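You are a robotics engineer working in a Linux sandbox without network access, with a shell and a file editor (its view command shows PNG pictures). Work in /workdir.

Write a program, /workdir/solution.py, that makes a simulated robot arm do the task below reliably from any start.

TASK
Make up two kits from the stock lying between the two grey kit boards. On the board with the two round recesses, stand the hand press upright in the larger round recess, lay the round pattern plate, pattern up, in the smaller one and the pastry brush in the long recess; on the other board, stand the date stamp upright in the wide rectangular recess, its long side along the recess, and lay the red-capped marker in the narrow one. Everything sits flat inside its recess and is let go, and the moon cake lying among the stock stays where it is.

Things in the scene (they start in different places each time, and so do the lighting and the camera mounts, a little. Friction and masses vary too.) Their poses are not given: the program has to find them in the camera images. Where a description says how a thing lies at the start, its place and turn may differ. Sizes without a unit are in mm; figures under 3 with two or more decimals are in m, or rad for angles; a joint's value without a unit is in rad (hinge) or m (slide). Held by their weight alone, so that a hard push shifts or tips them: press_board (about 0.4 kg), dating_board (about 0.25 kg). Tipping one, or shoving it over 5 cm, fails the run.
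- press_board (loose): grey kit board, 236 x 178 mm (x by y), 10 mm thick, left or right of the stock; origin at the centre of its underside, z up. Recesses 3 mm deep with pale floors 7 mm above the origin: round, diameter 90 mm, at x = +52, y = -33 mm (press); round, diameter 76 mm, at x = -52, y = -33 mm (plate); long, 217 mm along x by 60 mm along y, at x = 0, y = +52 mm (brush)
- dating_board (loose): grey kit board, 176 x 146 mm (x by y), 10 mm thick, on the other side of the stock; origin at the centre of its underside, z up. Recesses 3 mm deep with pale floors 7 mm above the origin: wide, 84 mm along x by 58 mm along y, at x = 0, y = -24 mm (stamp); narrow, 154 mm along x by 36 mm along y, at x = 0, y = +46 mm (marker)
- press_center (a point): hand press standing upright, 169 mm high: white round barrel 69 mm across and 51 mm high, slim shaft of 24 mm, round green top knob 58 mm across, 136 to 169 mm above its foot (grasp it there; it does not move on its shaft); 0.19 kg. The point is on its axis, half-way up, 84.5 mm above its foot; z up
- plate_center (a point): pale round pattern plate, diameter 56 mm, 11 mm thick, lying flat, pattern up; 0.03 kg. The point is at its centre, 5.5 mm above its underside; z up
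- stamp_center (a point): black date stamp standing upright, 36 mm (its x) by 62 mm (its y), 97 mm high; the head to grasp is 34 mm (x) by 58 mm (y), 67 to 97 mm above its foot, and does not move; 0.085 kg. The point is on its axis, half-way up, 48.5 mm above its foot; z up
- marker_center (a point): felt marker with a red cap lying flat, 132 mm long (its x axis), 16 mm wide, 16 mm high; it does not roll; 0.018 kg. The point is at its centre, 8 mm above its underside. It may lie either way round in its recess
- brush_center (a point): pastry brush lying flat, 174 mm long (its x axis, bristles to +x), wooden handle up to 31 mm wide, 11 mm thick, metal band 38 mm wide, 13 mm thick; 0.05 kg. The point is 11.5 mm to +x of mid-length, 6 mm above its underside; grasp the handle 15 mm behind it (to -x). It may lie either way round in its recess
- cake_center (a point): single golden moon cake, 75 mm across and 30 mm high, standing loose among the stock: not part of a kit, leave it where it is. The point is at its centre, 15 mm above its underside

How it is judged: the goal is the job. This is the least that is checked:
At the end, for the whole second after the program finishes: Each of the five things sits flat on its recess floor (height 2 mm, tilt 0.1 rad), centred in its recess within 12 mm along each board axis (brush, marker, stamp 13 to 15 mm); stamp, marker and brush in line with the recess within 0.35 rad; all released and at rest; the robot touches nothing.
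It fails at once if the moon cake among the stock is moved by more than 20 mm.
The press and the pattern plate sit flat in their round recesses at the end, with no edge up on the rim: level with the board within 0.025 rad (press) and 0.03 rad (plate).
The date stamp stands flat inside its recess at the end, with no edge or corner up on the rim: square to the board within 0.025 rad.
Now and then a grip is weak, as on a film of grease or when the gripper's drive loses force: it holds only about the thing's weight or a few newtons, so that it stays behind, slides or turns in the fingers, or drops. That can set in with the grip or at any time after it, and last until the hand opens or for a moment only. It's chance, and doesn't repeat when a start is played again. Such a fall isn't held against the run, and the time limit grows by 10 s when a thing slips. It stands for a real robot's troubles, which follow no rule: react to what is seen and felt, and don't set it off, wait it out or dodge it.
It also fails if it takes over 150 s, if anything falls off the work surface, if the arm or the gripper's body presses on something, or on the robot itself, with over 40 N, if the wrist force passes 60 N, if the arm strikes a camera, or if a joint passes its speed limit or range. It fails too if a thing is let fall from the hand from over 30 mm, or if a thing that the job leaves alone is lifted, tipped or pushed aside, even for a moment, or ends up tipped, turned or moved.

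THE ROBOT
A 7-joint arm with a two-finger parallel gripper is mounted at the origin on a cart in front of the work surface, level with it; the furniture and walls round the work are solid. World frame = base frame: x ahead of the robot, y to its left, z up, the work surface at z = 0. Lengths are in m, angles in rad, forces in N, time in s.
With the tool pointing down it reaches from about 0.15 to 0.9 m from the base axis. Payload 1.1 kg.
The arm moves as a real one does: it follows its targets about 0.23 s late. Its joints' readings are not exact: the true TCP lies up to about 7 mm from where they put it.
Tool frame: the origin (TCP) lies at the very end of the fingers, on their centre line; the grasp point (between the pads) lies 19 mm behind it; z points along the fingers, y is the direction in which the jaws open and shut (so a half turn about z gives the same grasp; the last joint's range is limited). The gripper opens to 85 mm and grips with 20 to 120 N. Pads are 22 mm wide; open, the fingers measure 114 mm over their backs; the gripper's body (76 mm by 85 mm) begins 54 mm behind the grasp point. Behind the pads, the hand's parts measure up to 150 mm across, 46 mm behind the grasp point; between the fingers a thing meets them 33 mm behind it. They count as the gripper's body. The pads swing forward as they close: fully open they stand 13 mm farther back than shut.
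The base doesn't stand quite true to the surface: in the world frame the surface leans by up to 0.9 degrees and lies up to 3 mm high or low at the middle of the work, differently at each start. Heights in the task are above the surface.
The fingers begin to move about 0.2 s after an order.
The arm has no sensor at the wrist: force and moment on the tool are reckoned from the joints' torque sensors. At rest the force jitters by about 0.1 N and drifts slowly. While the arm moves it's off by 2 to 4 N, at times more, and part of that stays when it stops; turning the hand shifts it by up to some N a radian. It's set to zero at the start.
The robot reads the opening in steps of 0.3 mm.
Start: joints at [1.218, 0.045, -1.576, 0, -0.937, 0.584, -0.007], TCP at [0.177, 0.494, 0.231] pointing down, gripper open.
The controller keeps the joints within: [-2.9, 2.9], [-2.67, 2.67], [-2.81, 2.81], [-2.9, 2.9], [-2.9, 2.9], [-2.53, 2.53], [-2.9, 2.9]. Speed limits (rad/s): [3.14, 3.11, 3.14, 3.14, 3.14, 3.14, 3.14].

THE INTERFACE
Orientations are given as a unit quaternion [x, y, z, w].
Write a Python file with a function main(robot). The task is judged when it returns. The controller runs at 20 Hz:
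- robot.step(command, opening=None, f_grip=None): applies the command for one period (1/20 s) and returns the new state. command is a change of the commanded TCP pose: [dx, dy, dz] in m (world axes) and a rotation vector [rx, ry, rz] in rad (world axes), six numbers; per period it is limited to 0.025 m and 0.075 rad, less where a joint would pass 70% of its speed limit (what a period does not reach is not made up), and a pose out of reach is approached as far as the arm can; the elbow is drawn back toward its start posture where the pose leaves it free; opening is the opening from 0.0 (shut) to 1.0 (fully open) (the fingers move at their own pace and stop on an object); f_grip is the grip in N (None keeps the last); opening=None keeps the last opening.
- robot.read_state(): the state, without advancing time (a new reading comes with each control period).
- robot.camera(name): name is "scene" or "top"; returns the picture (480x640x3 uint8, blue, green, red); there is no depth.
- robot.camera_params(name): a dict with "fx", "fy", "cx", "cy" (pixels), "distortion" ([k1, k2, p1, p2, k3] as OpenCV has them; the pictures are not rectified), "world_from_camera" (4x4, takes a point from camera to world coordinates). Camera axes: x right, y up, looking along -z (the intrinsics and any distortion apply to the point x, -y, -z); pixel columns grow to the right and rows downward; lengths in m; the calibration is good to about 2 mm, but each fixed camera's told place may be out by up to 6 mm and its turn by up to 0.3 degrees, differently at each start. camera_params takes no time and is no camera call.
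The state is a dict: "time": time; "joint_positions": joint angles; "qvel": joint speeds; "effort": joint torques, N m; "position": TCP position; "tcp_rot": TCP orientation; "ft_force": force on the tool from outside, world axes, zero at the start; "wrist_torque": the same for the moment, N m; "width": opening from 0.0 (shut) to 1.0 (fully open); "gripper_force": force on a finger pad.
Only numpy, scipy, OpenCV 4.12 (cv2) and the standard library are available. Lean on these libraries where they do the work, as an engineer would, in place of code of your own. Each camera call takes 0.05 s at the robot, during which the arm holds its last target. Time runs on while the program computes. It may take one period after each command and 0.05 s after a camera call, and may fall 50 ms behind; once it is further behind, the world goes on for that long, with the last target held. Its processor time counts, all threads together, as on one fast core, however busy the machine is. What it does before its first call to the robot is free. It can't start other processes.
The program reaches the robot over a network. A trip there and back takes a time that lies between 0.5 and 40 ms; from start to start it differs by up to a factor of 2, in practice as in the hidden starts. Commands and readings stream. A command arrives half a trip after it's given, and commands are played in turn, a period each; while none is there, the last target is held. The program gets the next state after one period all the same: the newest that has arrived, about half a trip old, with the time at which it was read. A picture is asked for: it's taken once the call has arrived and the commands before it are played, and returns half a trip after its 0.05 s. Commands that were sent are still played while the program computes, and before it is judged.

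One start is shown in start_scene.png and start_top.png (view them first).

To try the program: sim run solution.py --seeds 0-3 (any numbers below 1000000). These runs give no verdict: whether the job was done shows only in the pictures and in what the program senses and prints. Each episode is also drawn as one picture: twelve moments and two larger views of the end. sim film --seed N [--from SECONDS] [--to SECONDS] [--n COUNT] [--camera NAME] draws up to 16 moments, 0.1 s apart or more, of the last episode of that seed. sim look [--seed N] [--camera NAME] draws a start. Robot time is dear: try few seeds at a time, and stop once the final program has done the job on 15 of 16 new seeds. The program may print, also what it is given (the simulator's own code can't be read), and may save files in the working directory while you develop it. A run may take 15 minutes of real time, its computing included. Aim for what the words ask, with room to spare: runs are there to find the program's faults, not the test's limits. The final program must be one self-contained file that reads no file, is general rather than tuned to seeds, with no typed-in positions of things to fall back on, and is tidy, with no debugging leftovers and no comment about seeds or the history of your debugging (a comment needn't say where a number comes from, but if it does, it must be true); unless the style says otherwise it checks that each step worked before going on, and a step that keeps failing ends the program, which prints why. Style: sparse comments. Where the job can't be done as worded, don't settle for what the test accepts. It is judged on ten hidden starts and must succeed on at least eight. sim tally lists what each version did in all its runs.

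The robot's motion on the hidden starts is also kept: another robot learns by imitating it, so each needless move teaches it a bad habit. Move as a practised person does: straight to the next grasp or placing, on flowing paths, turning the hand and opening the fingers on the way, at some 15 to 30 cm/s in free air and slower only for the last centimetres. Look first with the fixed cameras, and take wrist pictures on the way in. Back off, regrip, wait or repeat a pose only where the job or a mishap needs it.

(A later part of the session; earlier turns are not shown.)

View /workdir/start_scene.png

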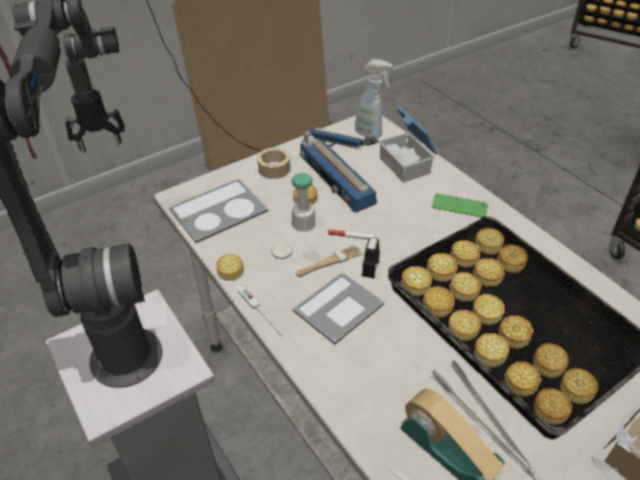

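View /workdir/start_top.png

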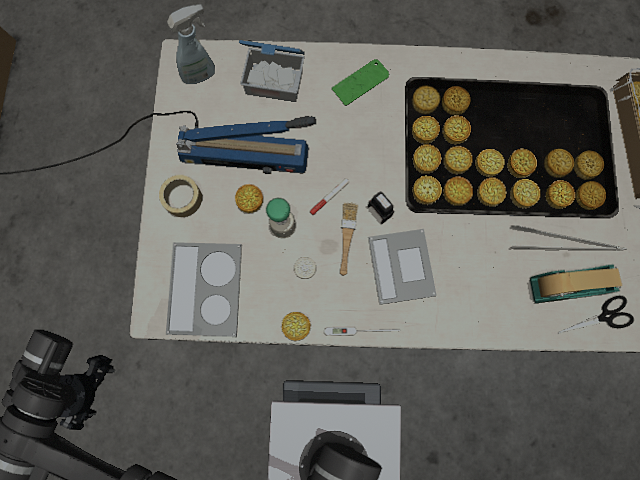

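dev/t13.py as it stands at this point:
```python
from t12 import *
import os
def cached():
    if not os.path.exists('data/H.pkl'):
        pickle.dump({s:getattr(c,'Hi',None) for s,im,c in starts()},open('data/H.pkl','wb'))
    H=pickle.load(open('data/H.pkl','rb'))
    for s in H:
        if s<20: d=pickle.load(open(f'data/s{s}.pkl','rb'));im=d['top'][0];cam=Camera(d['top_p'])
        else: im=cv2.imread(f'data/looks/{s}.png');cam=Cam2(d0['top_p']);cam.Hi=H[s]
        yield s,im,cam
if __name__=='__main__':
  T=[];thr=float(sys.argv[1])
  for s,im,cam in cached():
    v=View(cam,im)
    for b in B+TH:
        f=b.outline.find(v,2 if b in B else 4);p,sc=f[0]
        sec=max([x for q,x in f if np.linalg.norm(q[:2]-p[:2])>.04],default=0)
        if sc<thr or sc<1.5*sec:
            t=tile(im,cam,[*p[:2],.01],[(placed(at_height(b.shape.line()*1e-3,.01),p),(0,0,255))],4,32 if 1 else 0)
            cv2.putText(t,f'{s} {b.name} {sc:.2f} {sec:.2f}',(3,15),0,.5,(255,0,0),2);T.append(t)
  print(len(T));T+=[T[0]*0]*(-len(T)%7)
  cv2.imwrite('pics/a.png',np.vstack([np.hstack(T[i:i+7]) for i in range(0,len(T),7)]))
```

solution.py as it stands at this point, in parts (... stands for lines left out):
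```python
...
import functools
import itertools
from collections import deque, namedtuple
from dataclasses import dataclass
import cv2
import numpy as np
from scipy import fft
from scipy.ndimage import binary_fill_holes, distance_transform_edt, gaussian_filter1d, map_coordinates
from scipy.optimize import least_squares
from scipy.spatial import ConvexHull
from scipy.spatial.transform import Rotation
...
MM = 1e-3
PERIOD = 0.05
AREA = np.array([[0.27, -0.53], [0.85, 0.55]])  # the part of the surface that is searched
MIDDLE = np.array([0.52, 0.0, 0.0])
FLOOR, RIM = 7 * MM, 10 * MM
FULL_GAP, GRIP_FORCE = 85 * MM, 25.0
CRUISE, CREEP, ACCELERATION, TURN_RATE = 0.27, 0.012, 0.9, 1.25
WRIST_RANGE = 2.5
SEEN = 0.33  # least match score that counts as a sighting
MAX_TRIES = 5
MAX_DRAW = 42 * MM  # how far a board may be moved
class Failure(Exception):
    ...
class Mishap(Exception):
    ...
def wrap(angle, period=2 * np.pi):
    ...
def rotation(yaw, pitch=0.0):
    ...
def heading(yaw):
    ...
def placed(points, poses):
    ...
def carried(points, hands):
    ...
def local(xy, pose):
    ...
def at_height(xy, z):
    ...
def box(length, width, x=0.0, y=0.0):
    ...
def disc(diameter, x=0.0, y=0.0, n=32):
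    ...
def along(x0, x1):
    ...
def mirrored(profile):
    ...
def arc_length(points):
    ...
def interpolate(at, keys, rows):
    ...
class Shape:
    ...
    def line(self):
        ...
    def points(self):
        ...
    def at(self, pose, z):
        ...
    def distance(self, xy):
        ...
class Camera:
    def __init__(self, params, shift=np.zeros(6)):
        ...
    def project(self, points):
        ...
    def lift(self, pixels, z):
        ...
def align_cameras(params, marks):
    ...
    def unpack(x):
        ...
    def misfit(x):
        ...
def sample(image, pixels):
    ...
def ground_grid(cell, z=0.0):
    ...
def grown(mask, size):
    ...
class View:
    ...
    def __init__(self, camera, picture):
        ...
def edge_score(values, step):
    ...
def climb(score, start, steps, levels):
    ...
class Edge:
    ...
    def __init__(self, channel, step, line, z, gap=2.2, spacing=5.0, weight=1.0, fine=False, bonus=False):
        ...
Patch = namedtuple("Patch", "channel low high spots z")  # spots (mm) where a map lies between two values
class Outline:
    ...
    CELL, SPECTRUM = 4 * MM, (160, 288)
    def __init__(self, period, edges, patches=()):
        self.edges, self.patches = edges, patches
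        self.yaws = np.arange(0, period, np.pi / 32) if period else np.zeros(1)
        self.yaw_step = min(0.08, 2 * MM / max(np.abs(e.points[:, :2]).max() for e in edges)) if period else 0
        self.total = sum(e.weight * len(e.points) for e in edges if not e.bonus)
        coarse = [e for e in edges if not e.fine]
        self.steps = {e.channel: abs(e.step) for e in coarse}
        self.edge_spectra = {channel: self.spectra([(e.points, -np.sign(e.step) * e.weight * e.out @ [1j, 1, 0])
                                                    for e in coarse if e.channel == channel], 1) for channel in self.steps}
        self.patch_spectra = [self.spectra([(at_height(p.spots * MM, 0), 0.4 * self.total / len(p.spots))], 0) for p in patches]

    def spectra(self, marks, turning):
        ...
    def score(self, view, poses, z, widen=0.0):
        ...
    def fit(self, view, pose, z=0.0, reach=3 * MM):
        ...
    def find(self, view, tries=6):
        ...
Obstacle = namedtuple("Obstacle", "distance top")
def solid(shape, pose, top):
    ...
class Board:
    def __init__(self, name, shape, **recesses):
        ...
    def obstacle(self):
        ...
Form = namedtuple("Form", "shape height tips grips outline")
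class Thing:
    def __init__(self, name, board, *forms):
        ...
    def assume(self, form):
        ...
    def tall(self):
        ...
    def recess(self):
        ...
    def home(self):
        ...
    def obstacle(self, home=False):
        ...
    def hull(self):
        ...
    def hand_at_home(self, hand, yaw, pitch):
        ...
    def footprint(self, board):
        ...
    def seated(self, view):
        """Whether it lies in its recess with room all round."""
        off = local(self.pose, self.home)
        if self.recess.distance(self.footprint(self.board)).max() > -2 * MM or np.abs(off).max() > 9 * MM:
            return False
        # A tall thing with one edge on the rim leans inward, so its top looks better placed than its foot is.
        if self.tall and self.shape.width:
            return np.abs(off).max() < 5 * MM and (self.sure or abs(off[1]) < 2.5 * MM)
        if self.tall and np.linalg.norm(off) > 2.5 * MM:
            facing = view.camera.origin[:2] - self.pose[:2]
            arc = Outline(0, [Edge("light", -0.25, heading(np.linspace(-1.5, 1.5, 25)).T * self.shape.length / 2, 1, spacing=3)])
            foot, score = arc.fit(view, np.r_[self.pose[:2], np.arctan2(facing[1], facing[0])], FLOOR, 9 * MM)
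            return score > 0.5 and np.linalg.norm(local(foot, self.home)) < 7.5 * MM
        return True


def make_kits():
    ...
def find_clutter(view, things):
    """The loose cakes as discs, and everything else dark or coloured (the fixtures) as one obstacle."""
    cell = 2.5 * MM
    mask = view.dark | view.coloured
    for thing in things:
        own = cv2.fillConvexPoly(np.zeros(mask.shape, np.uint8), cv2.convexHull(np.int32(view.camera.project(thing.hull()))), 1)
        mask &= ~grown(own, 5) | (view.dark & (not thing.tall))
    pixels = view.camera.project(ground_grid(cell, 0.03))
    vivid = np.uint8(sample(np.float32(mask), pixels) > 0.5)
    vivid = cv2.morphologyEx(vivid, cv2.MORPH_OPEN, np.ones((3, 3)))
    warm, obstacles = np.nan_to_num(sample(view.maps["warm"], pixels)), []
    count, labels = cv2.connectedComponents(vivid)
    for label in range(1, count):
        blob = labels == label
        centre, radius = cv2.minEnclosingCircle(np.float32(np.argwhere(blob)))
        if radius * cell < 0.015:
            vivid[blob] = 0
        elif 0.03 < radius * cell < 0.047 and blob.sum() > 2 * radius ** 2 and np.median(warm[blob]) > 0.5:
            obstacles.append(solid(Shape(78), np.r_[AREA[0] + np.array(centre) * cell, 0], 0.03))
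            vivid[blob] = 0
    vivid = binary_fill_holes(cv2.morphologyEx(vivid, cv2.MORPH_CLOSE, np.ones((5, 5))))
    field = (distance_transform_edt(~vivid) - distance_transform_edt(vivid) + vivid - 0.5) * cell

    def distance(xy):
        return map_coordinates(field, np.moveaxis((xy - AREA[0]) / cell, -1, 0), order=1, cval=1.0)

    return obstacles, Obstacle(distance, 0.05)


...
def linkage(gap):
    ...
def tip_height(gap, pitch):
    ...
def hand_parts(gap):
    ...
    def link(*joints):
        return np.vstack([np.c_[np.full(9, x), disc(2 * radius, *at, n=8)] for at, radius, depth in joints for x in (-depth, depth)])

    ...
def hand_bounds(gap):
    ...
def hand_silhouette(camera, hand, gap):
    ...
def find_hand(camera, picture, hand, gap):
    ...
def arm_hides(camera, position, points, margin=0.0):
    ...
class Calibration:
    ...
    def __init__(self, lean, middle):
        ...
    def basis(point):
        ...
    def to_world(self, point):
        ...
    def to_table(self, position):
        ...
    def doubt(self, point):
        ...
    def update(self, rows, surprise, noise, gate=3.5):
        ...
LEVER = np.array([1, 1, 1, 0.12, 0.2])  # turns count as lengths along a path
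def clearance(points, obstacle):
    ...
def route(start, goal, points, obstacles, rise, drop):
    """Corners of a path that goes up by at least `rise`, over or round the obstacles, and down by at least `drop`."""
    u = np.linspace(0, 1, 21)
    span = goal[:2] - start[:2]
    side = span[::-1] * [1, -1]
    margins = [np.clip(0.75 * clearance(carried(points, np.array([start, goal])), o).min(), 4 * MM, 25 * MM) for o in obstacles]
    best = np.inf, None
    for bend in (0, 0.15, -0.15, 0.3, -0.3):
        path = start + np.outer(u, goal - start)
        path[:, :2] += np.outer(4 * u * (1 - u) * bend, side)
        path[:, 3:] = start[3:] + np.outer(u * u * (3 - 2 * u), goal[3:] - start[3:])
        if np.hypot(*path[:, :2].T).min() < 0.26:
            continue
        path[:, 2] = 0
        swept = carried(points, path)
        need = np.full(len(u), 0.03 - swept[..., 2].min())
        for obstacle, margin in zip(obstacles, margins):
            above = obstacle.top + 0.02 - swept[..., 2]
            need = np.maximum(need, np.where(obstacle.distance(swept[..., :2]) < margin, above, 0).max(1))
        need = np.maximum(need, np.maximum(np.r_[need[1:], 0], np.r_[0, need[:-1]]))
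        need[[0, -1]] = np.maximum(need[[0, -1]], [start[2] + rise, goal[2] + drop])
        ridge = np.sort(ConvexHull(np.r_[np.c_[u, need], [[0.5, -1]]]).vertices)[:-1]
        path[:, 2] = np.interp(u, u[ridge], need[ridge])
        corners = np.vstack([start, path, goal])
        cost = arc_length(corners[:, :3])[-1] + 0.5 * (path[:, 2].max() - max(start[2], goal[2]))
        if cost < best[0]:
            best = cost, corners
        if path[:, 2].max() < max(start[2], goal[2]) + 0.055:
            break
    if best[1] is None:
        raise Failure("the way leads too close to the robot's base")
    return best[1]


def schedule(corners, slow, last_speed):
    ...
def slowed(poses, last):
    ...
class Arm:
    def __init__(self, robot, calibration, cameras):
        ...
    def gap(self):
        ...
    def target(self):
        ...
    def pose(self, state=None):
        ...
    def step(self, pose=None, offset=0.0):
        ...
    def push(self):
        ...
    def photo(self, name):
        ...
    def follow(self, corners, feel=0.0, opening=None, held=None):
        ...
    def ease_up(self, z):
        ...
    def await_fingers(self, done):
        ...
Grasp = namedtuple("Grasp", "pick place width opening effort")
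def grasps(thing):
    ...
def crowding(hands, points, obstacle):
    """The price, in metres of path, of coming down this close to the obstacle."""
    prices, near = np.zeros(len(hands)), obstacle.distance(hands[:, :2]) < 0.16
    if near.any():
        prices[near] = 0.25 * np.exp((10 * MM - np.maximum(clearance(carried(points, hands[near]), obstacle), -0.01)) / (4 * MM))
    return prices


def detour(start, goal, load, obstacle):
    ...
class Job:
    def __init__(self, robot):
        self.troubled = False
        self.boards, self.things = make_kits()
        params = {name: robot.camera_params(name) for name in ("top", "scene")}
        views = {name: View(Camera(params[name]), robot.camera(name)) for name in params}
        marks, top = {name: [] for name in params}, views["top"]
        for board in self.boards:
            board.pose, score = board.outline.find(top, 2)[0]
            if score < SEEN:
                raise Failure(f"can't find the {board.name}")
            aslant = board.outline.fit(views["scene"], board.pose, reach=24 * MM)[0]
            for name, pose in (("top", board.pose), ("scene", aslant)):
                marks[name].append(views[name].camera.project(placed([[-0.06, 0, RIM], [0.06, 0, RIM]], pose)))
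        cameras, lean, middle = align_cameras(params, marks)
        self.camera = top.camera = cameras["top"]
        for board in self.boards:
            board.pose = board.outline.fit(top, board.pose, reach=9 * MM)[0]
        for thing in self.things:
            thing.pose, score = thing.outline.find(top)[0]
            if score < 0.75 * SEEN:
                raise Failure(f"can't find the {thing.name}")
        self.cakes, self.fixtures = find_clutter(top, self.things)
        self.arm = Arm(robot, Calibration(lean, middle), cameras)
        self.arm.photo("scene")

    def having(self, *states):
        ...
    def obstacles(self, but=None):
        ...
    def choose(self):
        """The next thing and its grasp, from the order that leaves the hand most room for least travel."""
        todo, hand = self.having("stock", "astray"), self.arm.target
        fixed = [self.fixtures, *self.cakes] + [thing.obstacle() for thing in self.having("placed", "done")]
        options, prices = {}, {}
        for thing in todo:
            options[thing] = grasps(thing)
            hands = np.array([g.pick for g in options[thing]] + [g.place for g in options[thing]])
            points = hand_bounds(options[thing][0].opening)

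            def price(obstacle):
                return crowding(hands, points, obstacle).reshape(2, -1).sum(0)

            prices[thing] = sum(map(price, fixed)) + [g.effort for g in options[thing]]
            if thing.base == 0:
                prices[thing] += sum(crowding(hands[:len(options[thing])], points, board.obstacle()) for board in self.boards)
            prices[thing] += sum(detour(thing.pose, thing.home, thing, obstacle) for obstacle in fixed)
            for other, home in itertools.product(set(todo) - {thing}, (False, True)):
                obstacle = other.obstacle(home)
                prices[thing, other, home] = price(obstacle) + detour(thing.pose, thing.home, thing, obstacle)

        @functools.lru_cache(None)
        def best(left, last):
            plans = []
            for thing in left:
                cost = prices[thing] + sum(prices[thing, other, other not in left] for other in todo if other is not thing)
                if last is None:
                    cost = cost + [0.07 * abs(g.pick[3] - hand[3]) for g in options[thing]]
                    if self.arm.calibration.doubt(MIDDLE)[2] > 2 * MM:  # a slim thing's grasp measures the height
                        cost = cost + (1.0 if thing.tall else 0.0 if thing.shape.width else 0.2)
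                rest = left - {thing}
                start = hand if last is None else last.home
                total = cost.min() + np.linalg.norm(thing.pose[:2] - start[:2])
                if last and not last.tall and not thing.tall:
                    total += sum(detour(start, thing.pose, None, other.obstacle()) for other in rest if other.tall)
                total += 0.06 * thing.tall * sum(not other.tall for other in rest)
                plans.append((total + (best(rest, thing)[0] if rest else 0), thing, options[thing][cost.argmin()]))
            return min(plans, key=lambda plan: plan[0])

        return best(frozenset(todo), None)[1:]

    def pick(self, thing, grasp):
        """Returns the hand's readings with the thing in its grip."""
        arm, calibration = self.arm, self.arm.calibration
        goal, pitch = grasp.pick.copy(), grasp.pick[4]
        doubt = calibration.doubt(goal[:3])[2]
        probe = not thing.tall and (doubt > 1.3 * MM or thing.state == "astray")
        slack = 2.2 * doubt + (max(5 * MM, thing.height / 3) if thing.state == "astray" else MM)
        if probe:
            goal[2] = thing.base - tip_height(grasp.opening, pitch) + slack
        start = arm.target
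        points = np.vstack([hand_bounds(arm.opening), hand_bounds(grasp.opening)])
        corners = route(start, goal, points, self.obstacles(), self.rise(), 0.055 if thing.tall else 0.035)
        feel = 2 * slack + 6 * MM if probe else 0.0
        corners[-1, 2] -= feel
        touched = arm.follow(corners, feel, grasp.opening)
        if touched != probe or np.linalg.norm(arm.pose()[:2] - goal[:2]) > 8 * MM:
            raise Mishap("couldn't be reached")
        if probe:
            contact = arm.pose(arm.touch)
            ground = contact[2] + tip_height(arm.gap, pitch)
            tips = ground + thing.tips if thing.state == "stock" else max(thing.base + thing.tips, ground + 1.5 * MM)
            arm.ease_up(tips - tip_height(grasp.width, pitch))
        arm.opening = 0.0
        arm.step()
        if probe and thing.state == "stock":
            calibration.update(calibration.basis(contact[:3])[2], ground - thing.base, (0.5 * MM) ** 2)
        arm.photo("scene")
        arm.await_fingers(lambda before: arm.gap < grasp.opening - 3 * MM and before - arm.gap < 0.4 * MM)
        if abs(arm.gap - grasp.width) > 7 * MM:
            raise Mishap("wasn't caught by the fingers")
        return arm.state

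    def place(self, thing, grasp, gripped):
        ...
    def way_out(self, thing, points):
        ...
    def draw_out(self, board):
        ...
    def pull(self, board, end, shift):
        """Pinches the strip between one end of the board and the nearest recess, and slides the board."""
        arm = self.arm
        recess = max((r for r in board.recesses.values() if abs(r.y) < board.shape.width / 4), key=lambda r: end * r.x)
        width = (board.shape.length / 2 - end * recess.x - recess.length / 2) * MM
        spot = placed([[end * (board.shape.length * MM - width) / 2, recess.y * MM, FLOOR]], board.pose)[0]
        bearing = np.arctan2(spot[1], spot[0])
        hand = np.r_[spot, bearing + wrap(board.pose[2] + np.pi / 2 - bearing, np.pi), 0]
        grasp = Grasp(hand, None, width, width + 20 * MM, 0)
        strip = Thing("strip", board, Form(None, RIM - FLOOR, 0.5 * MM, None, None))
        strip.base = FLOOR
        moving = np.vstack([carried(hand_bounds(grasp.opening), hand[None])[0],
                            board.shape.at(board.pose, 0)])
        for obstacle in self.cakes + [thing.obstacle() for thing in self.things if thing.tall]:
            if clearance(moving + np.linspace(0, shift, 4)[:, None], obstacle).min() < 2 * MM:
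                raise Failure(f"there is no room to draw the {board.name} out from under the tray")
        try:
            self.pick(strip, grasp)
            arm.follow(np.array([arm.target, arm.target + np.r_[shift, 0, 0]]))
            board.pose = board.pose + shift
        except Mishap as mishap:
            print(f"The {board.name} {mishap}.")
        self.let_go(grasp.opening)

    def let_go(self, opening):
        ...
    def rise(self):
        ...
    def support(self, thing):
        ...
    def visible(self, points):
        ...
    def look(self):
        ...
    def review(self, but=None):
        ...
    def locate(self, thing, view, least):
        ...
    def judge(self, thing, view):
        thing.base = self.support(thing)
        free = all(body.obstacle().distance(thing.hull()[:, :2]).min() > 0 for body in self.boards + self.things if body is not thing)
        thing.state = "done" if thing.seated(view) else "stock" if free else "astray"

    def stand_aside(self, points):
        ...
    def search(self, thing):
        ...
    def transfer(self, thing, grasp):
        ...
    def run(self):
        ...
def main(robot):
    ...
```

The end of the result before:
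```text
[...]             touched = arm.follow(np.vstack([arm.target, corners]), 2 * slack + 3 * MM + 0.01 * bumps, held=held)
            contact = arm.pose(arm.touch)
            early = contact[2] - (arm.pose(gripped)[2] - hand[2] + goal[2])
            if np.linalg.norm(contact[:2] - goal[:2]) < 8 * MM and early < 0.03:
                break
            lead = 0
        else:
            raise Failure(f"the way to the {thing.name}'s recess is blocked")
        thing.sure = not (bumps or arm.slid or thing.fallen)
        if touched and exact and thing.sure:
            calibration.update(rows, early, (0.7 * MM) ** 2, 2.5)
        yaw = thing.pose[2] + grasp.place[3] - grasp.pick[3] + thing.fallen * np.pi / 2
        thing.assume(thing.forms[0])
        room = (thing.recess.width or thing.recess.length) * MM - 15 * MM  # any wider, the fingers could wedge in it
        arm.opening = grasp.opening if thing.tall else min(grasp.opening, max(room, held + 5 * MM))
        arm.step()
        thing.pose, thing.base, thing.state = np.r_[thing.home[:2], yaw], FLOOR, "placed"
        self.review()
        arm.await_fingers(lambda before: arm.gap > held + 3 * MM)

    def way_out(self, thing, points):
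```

```bash
cd /workdir && export OMP_NUM_THREADS=1 OPENBLAS_NUM_THREADS=1; python3 - <<'E'
s=open('solution.py').read()
def rep(a,b):
    global s
    assert s.count(a)==1,(s.count(a),a)
    s=s.replace(a,b)
rep("        self.patch_spectra = [self.spectra([(at_height(p.spots * MM, 0), 0.4 * self.total / len(p.spots))], 0) for p in patches]",
"        self.patch_spectra = [self.spectra([(at_height(p.spots * MM, 0), 0.4 * self.total / len(p.spots))], 0)\n                              for p in patches]")
rep('''            arc = Outline(0, [Edge("light", -0.25, heading(np.linspace(-1.5, 1.5, 25)).T * self.shape.length / 2, 1, spacing=3)])
''','''            near_side = heading(np.linspace(-1.5, 1.5, 25)).T * self.shape.length / 2
            arc = Outline(0, [Edge("light", -0.25, near_side, 1, spacing=3)])
''')
rep('''        own = cv2.fillConvexPoly(np.zeros(mask.shape, np.uint8), cv2.convexHull(np.int32(view.camera.project(thing.hull()))), 1)
''','''        corners = cv2.convexHull(np.int32(view.camera.project(thing.hull())))
        own = cv2.fillConvexPoly(np.zeros(mask.shape, np.uint8), corners, 1)
''')
rep("disc(2 * radius, *at, n=8)] for at, radius, depth in joints for x in (-depth, depth)])","disc(2 * radius, *at, n=8)]\n                          for at, radius, depth in joints for x in (-depth, depth)])")
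rep('''    margins = [np.clip(0.75 * clearance(carried(points, np.array([start, goal])), o).min(), 4 * MM, 25 * MM) for o in obstacles]
''','''    ends = carried(points, np.array([start, goal]))
    margins = [np.clip(0.75 * clearance(ends, obstacle).min(), 4 * MM, 25 * MM) for obstacle in obstacles]
''')
rep('''        prices[near] = 0.25 * np.exp((10 * MM - np.maximum(clearance(carried(points, hands[near]), obstacle), -0.01)) / (4 * MM))
''','''        room = np.maximum(clearance(carried(points, hands[near]), obstacle), -0.01)
        prices[near] = 0.25 * np.exp((10 * MM - room) / (4 * MM))
''')
rep('''            hands = np.array([g.pick for g in options[thing]] + [g.place for g in options[thing]])
''','''            picks = np.array([g.pick for g in options[thing]])
            hands = np.vstack([picks, [g.place for g in options[thing]]])
''')
rep('''sum(crowding(hands[:len(options[thing])], points, board.obstacle()) for board in self.boards)
''','''sum(crowding(picks, points, board.obstacle()) for board in self.boards)
            for failed in self.failed_picks:
                prices[thing] += 0.3 * (np.linalg.norm((picks - failed) * LEVER, axis=1) < 8 * MM)
''')
rep("        self.troubled = False\n","        self.troubled, self.failed_picks = False, []\n")
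rep('''> 8 * MM:
            raise Mishap("couldn't be reached")''','''> 8 * MM:
            self.failed_picks.append(grasp.pick)
            raise Mishap("couldn't be reached")''')
rep('''        free = all(body.obstacle().distance(thing.hull()[:, :2]).min() > 0 for body in self.boards + self.things if body is not thing)
''','''        others = [body.obstacle() for body in self.boards + self.things if body is not thing]
        free = all(other.distance(thing.hull()[:, :2]).min() > 0 for other in others)
''')
rep('''        spot = placed([[end * (board.shape.length * MM - width) / 2, recess.y * MM, FLOOR]], board.pose)[0]
''','''        strip = Thing("strip", board, Form(None, RIM - FLOOR, 0.5 * MM, None, None))
        strip.base, z = FLOOR, FLOOR + strip.tips - tip_height(width, 0)
        spot = placed([[end * (board.shape.length * MM - width) / 2, recess.y * MM, z]], board.pose)[0]
''')
rep('''        strip = Thing("strip", board, Form(None, RIM - FLOOR, 0.5 * MM, None, None))
        strip.base = FLOOR
''','')
open('solution.py','w').write(s)
E
cat > dev/fake2.py <<'E'
from t13 import *
import solution as S
class Fake:
    def read_state(s): return dict(d0['state'])
for s,im,cam in cached():
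    j=Job.__new__(Job);j.troubled=False;j.failed_picks=[];j.boards,j.things=B,TH;v=View(cam,im);j.camera=cam
    for b in B+TH: b.pose=b.outline.find(v,2 if b in B else 6)[0][0]
    for t in TH: t.state='stock';t.base=0
    j.cakes,j.fixtures=find_clutter(v,TH);a=j.arm=Arm(Fake(),Calibration(np.eye(3),MIDDLE),{});txt=''
    class Stop(Exception): pass
    def pull(board,end,shift):
        global txt
        def pk(*x): raise Stop
        j.pick=pk
        try: Job.pull(j,board,end,shift)
        except Stop: pass
        board.pose=board.pose+shift;txt+=f' PULL {board.name} {np.linalg.norm(shift)*1e3:.0f}';raise Stop
    j.pull=pull
    for b in B:
        try: j.draw_out(b)
        except Stop: pass
        except Failure as f: txt+=f' FAIL {f}'
    def go(c):
        P=schedule(c,.006,.012);a.position=a.calibration.to_world(c[-1,:3]);a.angles=c[-1,3:];return P
    while j.having('stock'):
        th,gr=j.choose();pts=np.vstack([hand_bounds(a.opening),hand_bounds(gr.opening)])
        P=go(route(a.target,gr.pick,pts,j.obstacles(),j.rise(),.04))
        names=['fix']+['cake']*len(j.cakes)+[x.name for x in TH if x is not th];O=[j.fixtures,*j.cakes]+[x.obstacle() for x in TH if x is not th]
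        def chk(P,pts,tag):
            global txt
            for n,o in zip(names,O):
                W=carried(pts,P);c=np.where(W[...,2]<o.top,o.distance(W[...,:2]),1).min()
                if c<.004: txt+=f' {th.name}/{tag}/{n} {c*1e3:.0f}'
        chk(P,hand_bounds(gr.opening),'pick')
        load=np.vstack([th.shape.at(th.pose,z) for z in (0,th.height)])-gr.pick[:3];pts=np.vstack([hand_bounds(gr.width),load@rotation(*gr.pick[3:])])
        lead=j.way_out(th,pts)
        if np.any(lead): txt+=f' {th.name} lead {lead[:2]*1e3}'
        P=go(np.vstack([a.target,route(a.target+lead,gr.place,pts,j.obstacles(th),.03,.035)]));chk(P,pts,'carry')
        if gr.pick[4]: txt+=f' {th.name} pitched'
        th.pose=th.home;th.base=FLOOR;th.state='done';a.opening=gr.opening;a.calibration.covariance*=.01
    if txt: print(s,txt)
E
python3 dev/fake2.py
```

```text
0  brush/pick/press -10
1  marker/pick/press -14
2  marker/pick/press -15 stamp/pick/press -5
3  marker/pick/press -14
4  marker/pick/stamp 0 plate lead [ 0. 10.] plate/carry/fix 2 stamp/pick/plate 2
5  brush/pick/stamp -9 marker/pick/plate -8
6  brush/pick/plate -4 stamp/pick/press -5
7  marker/pick/press -14 marker lead [-10.61  10.61] marker/carry/fix -1
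8  stamp/pick/plate 2
9  brush/pick/plate -4 marker/pick/press -14
10  marker/pick/plate -8 stamp/pick/press -5
11  marker lead [ 0. 20.] marker/carry/fix -9 stamp/pick/press -5
12  marker/pick/press -14 stamp/pick/plate 2
13  brush/pick/plate -2 brush lead [10.35 38.64] brush/carry/fix -28 brush pitched marker/pick/brush 1 stamp/pick/press -5
14  PULL press board 35 brush/pick/plate -5 marker/pick/press -14
15  brush/pick/stamp -2 marker/pick/press -14
16  marker/pick/press -14
18  brush/pick/plate -2 brush lead [-24.75  24.75] brush/carry/fix -17 marker/pick/press -14
19  marker/pick/press -14 marker lead [ 0. 10.] marker/carry/fix -0
100  marker/pick/press -28 brush/pick/plate -4 stamp/pick/press -5
101  brush/pick/plate -4
102  stamp/pick/press -5
103  marker/pick/plate -8
104  marker/pick/press -14
105  marker/pick/press -23
106  brush/pick/plate -4 marker/pick/brush 1
107  marker/pick/brush 1
108  marker/pick/press -14 marker pitched
109  marker/pick/brush 1
110  marker/pick/brush 1 stamp/pick/plate 2
111  stamp/pick/plate 2
112  brush/pick/stamp -9 brush pitched marker/pick/plate -8 marker lead [ 0. 25.] marker/carry/fix -9 stamp/pick/press -5
113  stamp/pick/plate 2
114  marker/pick/plate -8
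115  brush/pick/press -12
116  marker/pick/press -14
117  marker/pick/plate -8 stamp/pick/press -5
118  brush/pick/plate -4
119  brush/carry/fix 4 stamp/pick/press -5
120  brush/pick/plate -4 stamp/pick/press -5
121  stamp/pick/press -5
122  marker/pick/press -14
123  marker/pick/press -14 stamp/pick/plate 2
124  brush/pick/press -33 marker/pick/plate -8
125  marker/pick/plate -8
126  plate/pick/fix 1 plate lead [-15.   0.] plate/carry/fix -3 brush/pick/plate -4 stamp/pick/press -5
127  stamp/pick/press -5
128  PULL press board 12 brush/pick/plate -4 marker/pick/brush 1
129  brush/pick/plate -4
130  marker/pick/plate -8
131  marker/pick/plate -8
132  marker/pick/press -32 brush/pick/plate -4
134  marker/pick/plate -8 stamp/pick/press -5
135  stamp/pick/plate 2
136  stamp/pick/press -5
137  brush/pick/press -33 brush pitched marker/pick/press -14
138  marker/pick/press -14
139  marker/pick/plate -8 marker pitched
140  PULL dating board 14 marker/pick/press -14 stamp/pick/plate 2
141  stamp/pick/plate 2
142  brush pitched marker/pick/brush 1 stamp/pick/plate 2
143  brush lead [-3.88 14.49] brush/carry/fix -4 marker/pick/press -14 plate lead [-15.   0.] plate/carry/fix -3 stamp/pick/plate 2
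144  plate lead [-5.    8.66] plate/carry/fix 2 marker/pick/plate -8 marker pitched
145  stamp/pick/plate 2 brush/pick/press -10
146  stamp/pick/plate 2
147  brush lead [-15.53  57.96] brush/carry/fix -12 marker/pick/press -14
148  brush/pick/plate -4 marker/pick/press -14
149  stamp/pick/press -5
150  stamp/pick/press -5
151  PULL press board 22 brush/pick/press -13 marker/pick/press -14
152  stamp/pick/plate 2
153  brush/pick/plate -4 stamp/pick/press -5
154  marker/pick/plate -8 stamp/pick/press -5
155  marker/pick/press -10 brush/pick/press -10
156  brush/pick/press -32 brush/carry/fix -2 brush pitched marker/pick/press -14
157  brush/pick/plate -4 stamp/pick/press -5
158  brush/pick/press -29 marker/pick/brush 1 stamp/pick/press -5
159  stamp/pick/plate 2
160  marker/pick/press -14
161  brush/pick/press -32 marker/pick/press -14
162  marker/pick/press -14
163  brush/pick/press -10 marker/pick/brush 1
164  marker/pick/press -14
165  marker/pick/plate -8 marker lead [-6.47 24.15] marker/carry/fix -9 stamp/pick/press -5
166  marker/pick/brush 1 stamp/pick/press -5
167  marker/pick/plate -8 stamp/pick/press -5
168  marker/pick/press -14
169  marker/pick/plate -8 stamp/pick/press -5
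170  brush/pick/plate -4 marker/pick/brush 1
171  stamp/pick/press -5
172  marker/pick/brush 1 stamp/pick/plate 2
173  brush/pick/press -31 marker/pick/press -14
174  brush/pick/press -10 marker/pick/brush 1
175  brush/pick/press -10
177  stamp/pick/plate 2
178  stamp/pick/press -5
179  stamp/pick/press -5
```

```bash
cd /workdir && export OMP_NUM_THREADS=1 OPENBLAS_NUM_THREADS=1; python3 - <<'E'
s=open('dev/fake2.py').read()
s=s.replace("chk(P,hand_bounds(gr.opening),'pick')","""far=np.linalg.norm(P[:,:2]-P[0,:2],axis=1)>.004
        if far.any(): chk(P[far],hand_bounds(gr.opening),'pick')""")
s=s.replace("""txt+=f' {th.name}/{tag}/{n} {c*1e3:.0f}'""","""
                    D=np.where(W[...,2]<o.top,o.distance(W[...,:2]),1);i,k=np.unravel_index(D.argmin(),D.shape);txt+=f' {th.name}/{tag}/{n} {c*1e3:.0f} (step {i}/{len(P)} below top {(o.top-W[i,k,2])*1e3:.0f} handz {pts[k,2]*1e3:.0f})'""").replace("c<.004: \n","c<.004:\n")
open('dev/fake2.py','w').write(s)
E
python3 dev/fake2.py | grep -E "/pick/|156|119"
```

```text
2  marker/pick/press -15 (step 53/98 below top 3 handz 2)
4  marker/pick/stamp 0 (step 44/88 below top 2 handz 2) plate lead [ 0. 10.] plate/carry/fix 2 (step 0/72 below top 49 handz 1)
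5  brush/pick/stamp -9 (step 37/79 below top 6 handz 3)
15  brush/pick/stamp -2 (step 47/94 below top 1 handz 3)
100  marker/pick/press -28 (step 56/104 below top 9 handz 2)
105  marker/pick/press -23 (step 51/100 below top 17 handz 2)
112  brush/pick/stamp -9 (step 44/86 below top 2 handz 4) brush pitched marker lead [ 0. 25.] marker/carry/fix -9 (step 0/79 below top 50 handz -4)
119  brush/carry/fix 4 (step 0/67 below top 48 handz -4)
124  brush/pick/press -33 (step 60/106 below top 7 handz 4)
126  plate/pick/fix 1 (step 41/42 below top 2 handz 48) plate lead [-15.   0.] plate/carry/fix -3 (step 0/74 below top 49 handz 1)
132  marker/pick/press -32 (step 59/103 below top 0 handz 2)
137  brush/pick/press -33 (step 47/93 below top 4 handz 3) brush pitched
151  PULL press board 22 brush/pick/press -13 (step 54/98 below top 1 handz 3)
155  marker/pick/press -10 (step 49/96 below top 13 handz 2)
156  brush/pick/press -32 (step 53/99 below top 4 handz 3) brush/carry/fix -2 (step 26/44 below top 29 handz 23) brush pitched
158  brush/pick/press -29 (step 60/107 below top 4 handz 3)
161  brush/pick/press -32 (step 42/97 below top 24 handz 3)
173  brush/pick/press -31 (step 53/100 below top 8 handz 3)
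```

```bash
cd /workdir && export OMP_NUM_THREADS=1 OPENBLAS_NUM_THREADS=1; sed -e 's/^for s,im,cam in cached():/for s,im,cam in cached():\n    if s!=161: continue/' -e 's/^        P=go(route(a.target,gr.pick,pts,j.obstacles(),j.rise(),.04))/        C=route(a.target,gr.pick,pts,j.obstacles(),j.rise(),.04);P=go(C);print(th.name,TH[4].pose*1e3,C*1e3,P[35:50]*1e3) if th.name=="brush" else 0/' dev/fake2.py > dev/f3.py; python3 dev/f3.py
```

```text
brush [466.75 183.13   0.  ] [[ 177.29  493.71  230.59 1225.99    0.  ]
 [ 177.29  493.71  230.59 1225.99    0.  ]
 [ 203.61  467.03   26.76 1215.11    0.  ]
 [ 229.93  440.35   38.99 1183.98    0.  ]
 [ 256.25  413.66   51.22 1134.85    0.  ]
 [ 282.57  386.98   63.45 1069.97    0.  ]
 [ 308.89  360.3    75.68  991.58    0.  ]
 [ 335.21  333.62   87.91  901.94    0.  ]
 [ 361.53  306.93  100.14  803.31    0.  ]
 [ 387.85  280.25  112.37  697.92    0.  ]
 [ 414.17  253.57  124.6   588.03    0.  ]
 [ 440.49  226.89  136.83  475.89    0.  ]
 [ 466.81  200.2   149.06  363.74    0.  ]
 [ 493.13  173.52  161.3   253.85    0.  ]
 [ 519.45  146.84  173.53  148.46    0.  ]
 [ 545.77  120.16  185.76   49.83    0.  ]
 [ 572.09   93.48  165.19  -39.81    0.  ]
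 [ 598.41   66.79  144.63 -118.2     0.  ]
 [ 624.73   40.11  124.06 -183.08    0.  ]
 [ 651.05   13.43  103.5  -232.21    0.  ]
 [ 677.37  -13.25   73.59 -263.34    0.  ]
 [ 703.69  -39.94   43.67 -274.22    0.  ]
 [ 703.69  -39.94    3.67 -274.22   -0.  ]] [[352.29 316.31  95.85 837.83   0.  ]
 [361.3  307.17 100.03 803.42   0.  ]
 [370.31 298.03 104.22 768.02   0.  ]
 [379.32 288.9  108.41 731.97   0.  ]
 [388.34 279.76 112.6  695.41   0.  ]
 [397.35 270.62 116.79 658.19   0.  ]
 [406.36 261.49 120.97 620.57   0.  ]
 [415.38 252.35 125.16 582.68   0.  ]
 [424.39 243.21 129.35 544.47   0.  ]
 [433.4  234.08 133.54 506.09   0.  ]
 [442.41 224.94 137.73 467.7    0.  ]
 [451.43 215.8  141.92 429.3    0.  ]
 [460.44 206.67 146.1  390.97   0.  ]
 [469.45 197.53 150.29 352.88   0.  ]
 [478.46 188.39 154.48 315.12   0.  ]]
161  brush/pick/press -32 (step 42/97 below top 24 handz 3)
```

```bash
cd /workdir && export OMP_NUM_THREADS=1 OPENBLAS_NUM_THREADS=1; python3 - <<'E'
s=open('solution.py').read()
a="np.c_[u, need], [[0.5, -1]]]).vertices)[:-1]"
assert a in s
s=s.replace(a,"np.c_[u, need], [[0, -1], [1, -1]]]).vertices)[:-2]")
open('solution.py','w').write(s)
s=open('dev/fake2.py').read()
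s=s.replace("a.angles=c[-1,3:];return P","a.angles=c[-1,3:];ALL.append((s,P));return P").replace("class Fake","ALL=[]\nclass Fake")
s+='''
img=np.full((1400,1800,3),255,np.uint8)
for r,sd in enumerate((2,5,13,100,124,156,161)):
    x=0
    for k,P in enumerate(p for q,p in ALL if q==sd):
        d=arc_length(P[:,:2])+x;x=d[-1];cv2.polylines(img,[np.int32(np.c_[d*400,r*200+190-P[:,2]*600])],False,(0,0,255) if k%2 else (255,0,0),2)
    cv2.line(img,(0,r*200+190),(1800,r*200+190),0)
cv2.imwrite('pics/a.png',img)
'''
open('dev/fake2.py','w').write(s)
E
python3 dev/fake2.py
```

View /workdir/pics/a.png

```text
4  plate lead [ 0. 10.] plate/carry/fix 2 (step 0/72 below top 49 handz 1)
7  marker lead [-10.61  10.61] marker/carry/fix -1 (step 0/78 below top 49 handz -4)
11  marker lead [ 0. 20.] marker/carry/fix -9 (step 0/68 below top 50 handz -4)
13  brush lead [10.35 38.64] brush/carry/fix -28 (step 0/59 below top 50 handz -50) brush pitched
14  PULL press board 35
18  brush lead [-24.75  24.75] brush/carry/fix -17 (step 0/70 below top 50 handz -3)
19  marker lead [ 0. 10.] marker/carry/fix -0 (step 0/66 below top 49 handz -4)
108  marker pitched
112  brush pitched marker lead [ 0. 25.] marker/carry/fix -9 (step 0/79 below top 50 handz -4)
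119  brush/carry/fix 4 (step 0/67 below top 48 handz -4)
126  plate/pick/fix 1 (step 41/42 below top 2 handz 48) plate lead [-15.   0.] plate/carry/fix -3 (step 0/74 below top 49 handz 1)
128  PULL press board 12
137  brush pitched
139  marker pitched
140  PULL dating board 14
142  brush pitched
143  brush lead [-3.88 14.49] brush/carry/fix -4 (step 0/83 below top 49 handz -4) plate lead [-15.   0.] plate/carry/fix -3 (step 0/72 below top 49 handz 1)
144  plate lead [-5.    8.66] plate/carry/fix 2 (step 0/54 below top 49 handz 1) marker pitched
147  brush lead [-15.53  57.96] brush/carry/fix -12 (step 2/67 below top 50 handz -4)
151  PULL press board 22
156  brush/carry/fix -2 (step 26/44 below top 29 handz 23) brush pitched
165  marker lead [-6.47 24.15] marker/carry/fix -9 (step 0/68 below top 50 handz -4)
```

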